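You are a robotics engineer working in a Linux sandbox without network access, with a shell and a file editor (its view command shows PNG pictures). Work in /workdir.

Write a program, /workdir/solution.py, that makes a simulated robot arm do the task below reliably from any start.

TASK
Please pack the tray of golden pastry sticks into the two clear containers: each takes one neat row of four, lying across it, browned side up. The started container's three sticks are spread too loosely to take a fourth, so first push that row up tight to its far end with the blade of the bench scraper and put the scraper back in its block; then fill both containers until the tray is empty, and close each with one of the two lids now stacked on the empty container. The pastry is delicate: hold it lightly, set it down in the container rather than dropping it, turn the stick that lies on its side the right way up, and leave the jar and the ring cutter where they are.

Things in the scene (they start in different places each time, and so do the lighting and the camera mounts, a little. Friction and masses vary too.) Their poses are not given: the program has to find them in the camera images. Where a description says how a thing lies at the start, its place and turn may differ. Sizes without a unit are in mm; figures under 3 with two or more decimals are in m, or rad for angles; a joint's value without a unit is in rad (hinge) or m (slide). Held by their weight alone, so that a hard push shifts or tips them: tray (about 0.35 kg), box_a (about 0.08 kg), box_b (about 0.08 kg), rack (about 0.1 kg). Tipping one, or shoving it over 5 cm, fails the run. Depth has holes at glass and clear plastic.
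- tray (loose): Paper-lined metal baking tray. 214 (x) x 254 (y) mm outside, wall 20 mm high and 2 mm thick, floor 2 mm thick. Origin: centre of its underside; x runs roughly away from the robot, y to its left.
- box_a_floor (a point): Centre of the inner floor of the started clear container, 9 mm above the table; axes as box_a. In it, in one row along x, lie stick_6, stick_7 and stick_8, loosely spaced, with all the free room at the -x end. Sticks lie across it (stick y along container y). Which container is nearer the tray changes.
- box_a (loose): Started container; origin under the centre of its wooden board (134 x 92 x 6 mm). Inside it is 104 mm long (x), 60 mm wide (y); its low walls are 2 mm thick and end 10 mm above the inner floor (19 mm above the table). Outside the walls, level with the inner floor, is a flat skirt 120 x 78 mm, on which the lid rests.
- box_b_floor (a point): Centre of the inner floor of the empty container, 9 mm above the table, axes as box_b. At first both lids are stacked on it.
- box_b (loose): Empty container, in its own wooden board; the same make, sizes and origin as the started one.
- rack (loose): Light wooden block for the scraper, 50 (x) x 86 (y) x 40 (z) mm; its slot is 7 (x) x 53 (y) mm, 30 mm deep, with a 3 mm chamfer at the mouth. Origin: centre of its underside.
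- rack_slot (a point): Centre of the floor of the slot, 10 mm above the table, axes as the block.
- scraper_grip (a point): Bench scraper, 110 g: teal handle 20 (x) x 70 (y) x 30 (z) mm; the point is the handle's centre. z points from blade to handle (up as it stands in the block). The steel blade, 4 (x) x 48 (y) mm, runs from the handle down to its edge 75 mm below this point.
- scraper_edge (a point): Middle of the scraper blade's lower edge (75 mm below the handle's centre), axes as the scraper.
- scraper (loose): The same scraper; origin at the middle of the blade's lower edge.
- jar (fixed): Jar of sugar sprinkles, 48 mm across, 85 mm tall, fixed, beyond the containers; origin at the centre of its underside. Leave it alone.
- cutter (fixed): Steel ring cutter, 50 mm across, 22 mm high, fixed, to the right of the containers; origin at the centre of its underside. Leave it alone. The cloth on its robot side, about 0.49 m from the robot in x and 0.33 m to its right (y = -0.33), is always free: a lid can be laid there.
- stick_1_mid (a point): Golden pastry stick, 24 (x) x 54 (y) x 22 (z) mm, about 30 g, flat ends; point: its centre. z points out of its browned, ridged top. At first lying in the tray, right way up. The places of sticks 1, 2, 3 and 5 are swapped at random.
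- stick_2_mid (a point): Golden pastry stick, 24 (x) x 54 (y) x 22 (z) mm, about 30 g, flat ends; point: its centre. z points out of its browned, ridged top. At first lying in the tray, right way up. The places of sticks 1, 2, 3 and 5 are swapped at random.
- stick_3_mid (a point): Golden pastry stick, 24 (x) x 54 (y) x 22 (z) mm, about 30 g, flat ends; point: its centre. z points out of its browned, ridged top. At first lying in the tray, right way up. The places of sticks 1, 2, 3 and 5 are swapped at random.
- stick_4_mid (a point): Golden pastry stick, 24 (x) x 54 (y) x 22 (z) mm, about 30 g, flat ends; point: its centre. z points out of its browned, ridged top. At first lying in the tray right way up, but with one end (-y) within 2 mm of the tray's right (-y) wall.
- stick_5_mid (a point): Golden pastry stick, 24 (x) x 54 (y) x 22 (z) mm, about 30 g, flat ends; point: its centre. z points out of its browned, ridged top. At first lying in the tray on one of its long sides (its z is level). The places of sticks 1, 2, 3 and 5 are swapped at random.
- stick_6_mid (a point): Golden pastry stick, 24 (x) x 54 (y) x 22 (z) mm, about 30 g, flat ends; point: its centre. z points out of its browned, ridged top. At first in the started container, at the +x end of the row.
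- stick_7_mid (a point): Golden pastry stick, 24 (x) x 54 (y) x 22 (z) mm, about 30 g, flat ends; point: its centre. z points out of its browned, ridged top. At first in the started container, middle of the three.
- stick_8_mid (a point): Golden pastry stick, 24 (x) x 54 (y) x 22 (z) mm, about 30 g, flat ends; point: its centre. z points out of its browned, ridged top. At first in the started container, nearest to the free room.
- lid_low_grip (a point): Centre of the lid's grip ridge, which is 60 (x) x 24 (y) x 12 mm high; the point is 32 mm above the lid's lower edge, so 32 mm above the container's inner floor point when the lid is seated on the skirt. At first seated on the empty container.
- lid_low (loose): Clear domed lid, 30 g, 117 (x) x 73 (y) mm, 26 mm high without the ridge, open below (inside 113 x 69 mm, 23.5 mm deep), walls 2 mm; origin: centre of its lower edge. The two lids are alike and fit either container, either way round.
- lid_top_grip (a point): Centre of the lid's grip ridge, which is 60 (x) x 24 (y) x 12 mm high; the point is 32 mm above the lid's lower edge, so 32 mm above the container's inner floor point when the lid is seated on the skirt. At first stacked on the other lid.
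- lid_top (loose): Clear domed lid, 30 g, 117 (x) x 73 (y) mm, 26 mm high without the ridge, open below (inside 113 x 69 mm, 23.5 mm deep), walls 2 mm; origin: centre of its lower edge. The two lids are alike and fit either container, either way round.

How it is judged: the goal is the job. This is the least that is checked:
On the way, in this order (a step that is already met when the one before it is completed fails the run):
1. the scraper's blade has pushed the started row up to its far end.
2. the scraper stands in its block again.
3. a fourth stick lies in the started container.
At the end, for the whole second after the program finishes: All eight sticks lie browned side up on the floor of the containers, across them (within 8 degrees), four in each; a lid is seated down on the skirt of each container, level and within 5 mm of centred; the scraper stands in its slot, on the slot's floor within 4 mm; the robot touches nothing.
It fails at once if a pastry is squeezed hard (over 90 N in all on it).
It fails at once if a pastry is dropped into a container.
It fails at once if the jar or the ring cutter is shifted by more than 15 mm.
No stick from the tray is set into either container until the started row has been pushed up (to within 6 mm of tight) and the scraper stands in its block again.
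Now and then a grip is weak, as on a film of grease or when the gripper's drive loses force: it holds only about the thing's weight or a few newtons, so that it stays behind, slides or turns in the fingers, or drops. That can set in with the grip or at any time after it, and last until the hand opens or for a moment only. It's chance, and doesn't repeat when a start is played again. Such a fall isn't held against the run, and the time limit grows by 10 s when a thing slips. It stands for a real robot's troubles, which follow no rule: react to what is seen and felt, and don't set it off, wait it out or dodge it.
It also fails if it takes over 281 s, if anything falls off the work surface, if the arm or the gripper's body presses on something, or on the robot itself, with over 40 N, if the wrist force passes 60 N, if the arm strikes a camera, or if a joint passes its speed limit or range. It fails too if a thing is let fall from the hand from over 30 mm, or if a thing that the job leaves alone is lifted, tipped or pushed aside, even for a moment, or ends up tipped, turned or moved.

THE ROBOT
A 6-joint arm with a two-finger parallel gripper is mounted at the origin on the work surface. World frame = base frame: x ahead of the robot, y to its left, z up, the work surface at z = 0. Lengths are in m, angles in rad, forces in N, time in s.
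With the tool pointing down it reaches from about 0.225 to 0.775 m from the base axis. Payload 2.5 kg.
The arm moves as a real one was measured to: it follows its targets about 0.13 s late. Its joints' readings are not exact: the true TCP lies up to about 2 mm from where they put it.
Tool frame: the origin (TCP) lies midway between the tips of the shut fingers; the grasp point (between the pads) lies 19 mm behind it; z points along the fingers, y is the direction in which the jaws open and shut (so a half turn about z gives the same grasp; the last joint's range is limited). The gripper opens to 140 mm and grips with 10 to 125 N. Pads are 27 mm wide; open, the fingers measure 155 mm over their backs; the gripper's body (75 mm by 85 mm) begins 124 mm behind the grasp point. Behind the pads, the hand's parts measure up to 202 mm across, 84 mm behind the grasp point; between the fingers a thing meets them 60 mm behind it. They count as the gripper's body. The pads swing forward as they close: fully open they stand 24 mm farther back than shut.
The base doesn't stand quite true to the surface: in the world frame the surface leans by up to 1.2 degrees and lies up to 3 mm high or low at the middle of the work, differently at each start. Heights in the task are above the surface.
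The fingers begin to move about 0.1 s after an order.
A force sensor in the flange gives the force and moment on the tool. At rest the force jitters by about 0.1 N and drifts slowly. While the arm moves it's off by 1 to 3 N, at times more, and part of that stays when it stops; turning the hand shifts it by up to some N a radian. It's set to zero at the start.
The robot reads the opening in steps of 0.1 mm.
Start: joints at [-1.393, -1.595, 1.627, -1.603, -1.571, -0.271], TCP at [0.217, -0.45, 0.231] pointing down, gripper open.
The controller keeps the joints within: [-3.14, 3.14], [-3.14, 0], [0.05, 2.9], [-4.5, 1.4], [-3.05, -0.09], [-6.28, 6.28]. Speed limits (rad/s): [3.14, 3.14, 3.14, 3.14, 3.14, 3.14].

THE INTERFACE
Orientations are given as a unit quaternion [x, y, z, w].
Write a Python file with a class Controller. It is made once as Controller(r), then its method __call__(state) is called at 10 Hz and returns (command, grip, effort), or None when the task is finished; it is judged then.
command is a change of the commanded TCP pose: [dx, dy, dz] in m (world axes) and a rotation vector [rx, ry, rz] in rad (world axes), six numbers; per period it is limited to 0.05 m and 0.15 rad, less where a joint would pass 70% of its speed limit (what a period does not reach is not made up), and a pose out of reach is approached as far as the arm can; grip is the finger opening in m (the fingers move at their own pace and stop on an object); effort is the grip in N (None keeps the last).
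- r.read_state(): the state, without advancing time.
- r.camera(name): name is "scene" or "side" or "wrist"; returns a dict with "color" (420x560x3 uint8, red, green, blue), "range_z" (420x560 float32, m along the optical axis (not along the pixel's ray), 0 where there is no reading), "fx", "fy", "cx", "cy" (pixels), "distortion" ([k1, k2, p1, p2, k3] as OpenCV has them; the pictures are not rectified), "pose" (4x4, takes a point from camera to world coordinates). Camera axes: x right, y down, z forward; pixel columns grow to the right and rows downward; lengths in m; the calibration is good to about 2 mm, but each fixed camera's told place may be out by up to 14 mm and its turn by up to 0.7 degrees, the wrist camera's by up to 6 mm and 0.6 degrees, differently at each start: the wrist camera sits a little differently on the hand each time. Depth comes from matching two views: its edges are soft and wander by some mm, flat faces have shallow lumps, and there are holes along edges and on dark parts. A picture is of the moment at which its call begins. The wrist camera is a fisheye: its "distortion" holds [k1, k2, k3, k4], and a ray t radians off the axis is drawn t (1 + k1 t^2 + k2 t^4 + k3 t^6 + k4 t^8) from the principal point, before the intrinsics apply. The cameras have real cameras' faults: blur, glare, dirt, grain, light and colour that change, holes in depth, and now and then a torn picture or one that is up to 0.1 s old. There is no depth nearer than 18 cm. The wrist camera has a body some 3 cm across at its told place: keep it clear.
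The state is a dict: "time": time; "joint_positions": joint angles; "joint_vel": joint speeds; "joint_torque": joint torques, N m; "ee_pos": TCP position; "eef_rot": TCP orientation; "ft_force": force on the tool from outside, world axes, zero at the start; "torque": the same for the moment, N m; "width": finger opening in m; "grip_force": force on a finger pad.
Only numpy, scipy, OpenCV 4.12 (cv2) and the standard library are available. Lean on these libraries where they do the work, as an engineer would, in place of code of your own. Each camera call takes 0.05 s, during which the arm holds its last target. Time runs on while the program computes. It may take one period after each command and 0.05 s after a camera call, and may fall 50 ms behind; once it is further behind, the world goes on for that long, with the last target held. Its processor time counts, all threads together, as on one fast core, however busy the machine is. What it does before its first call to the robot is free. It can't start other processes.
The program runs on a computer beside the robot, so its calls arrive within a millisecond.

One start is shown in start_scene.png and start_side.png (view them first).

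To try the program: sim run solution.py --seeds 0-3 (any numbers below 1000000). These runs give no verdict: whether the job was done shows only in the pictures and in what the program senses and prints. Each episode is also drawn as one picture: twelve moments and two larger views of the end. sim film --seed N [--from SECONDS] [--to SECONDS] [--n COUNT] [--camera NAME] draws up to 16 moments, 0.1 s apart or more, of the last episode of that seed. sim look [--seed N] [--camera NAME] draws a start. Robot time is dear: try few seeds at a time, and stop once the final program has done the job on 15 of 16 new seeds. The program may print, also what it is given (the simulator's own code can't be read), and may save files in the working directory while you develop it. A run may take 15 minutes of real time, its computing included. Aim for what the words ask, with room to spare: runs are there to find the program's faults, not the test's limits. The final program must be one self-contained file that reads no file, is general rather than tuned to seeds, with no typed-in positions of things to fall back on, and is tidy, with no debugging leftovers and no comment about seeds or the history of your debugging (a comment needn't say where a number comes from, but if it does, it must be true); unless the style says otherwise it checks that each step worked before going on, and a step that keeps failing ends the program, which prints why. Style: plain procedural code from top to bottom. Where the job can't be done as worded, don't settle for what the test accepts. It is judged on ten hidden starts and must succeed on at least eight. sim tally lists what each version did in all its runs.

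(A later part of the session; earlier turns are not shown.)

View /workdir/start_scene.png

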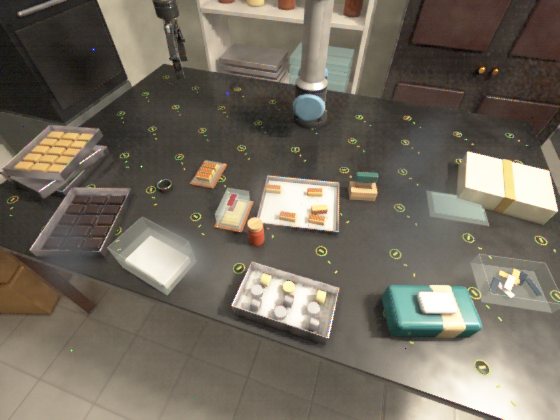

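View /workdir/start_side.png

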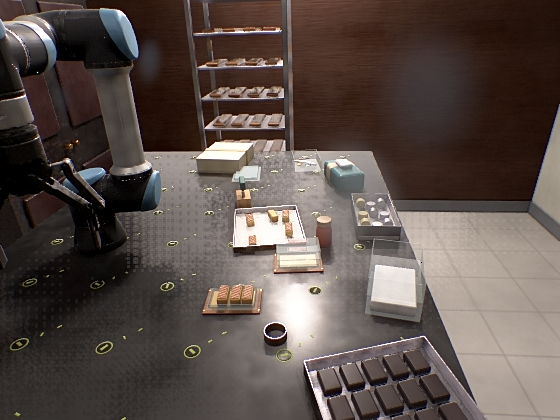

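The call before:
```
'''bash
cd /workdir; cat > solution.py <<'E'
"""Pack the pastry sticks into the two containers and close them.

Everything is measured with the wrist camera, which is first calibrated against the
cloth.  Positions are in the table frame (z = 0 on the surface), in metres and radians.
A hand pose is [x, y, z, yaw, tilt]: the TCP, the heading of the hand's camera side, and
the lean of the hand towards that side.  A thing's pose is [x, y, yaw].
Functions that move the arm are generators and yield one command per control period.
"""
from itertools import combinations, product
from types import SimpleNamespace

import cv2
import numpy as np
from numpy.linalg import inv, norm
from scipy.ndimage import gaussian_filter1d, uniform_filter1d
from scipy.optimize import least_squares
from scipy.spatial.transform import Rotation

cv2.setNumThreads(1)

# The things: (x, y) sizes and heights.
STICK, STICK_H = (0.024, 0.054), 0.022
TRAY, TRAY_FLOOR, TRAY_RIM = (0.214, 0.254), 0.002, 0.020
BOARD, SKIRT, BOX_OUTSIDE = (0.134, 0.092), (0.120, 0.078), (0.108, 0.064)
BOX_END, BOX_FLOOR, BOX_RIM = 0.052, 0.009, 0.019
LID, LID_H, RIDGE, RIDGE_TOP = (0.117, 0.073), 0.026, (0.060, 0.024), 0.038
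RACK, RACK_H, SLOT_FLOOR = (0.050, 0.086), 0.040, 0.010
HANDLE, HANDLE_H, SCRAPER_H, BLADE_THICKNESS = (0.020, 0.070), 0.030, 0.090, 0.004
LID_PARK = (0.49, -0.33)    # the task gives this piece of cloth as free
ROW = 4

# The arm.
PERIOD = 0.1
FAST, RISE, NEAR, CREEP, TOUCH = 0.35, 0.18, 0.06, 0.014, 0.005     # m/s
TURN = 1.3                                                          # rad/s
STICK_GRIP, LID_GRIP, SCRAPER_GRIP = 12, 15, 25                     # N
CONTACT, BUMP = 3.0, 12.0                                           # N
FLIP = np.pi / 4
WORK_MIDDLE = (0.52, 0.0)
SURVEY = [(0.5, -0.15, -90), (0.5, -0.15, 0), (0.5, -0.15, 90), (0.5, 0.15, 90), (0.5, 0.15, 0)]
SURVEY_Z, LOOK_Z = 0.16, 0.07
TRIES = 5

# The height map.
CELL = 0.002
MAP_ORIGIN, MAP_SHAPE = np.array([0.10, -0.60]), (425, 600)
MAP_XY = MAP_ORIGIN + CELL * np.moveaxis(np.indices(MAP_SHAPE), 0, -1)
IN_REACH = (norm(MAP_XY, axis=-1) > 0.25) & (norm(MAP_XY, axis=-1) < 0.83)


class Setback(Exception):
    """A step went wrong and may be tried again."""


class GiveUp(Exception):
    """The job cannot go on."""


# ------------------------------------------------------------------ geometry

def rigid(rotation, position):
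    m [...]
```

View /workdir/pics/a.png

```text
data/p2_1799224705567.pkl
Traceback (most recent call last):
  File "/workdir/dev/off1.py", line 12, in <module>
    views=[make_view(bot,s) for s in shots]; find_layout(bot,views); t2=time.process_time()
                                             ~~~~~~~~~~~^^^^^^^^^^^
  File "/workdir/solution.py", line 468, in find_layout
    raise GiveUp("the scraper is not to be seen")
solution.GiveUp: the scraper is not to be seen
```

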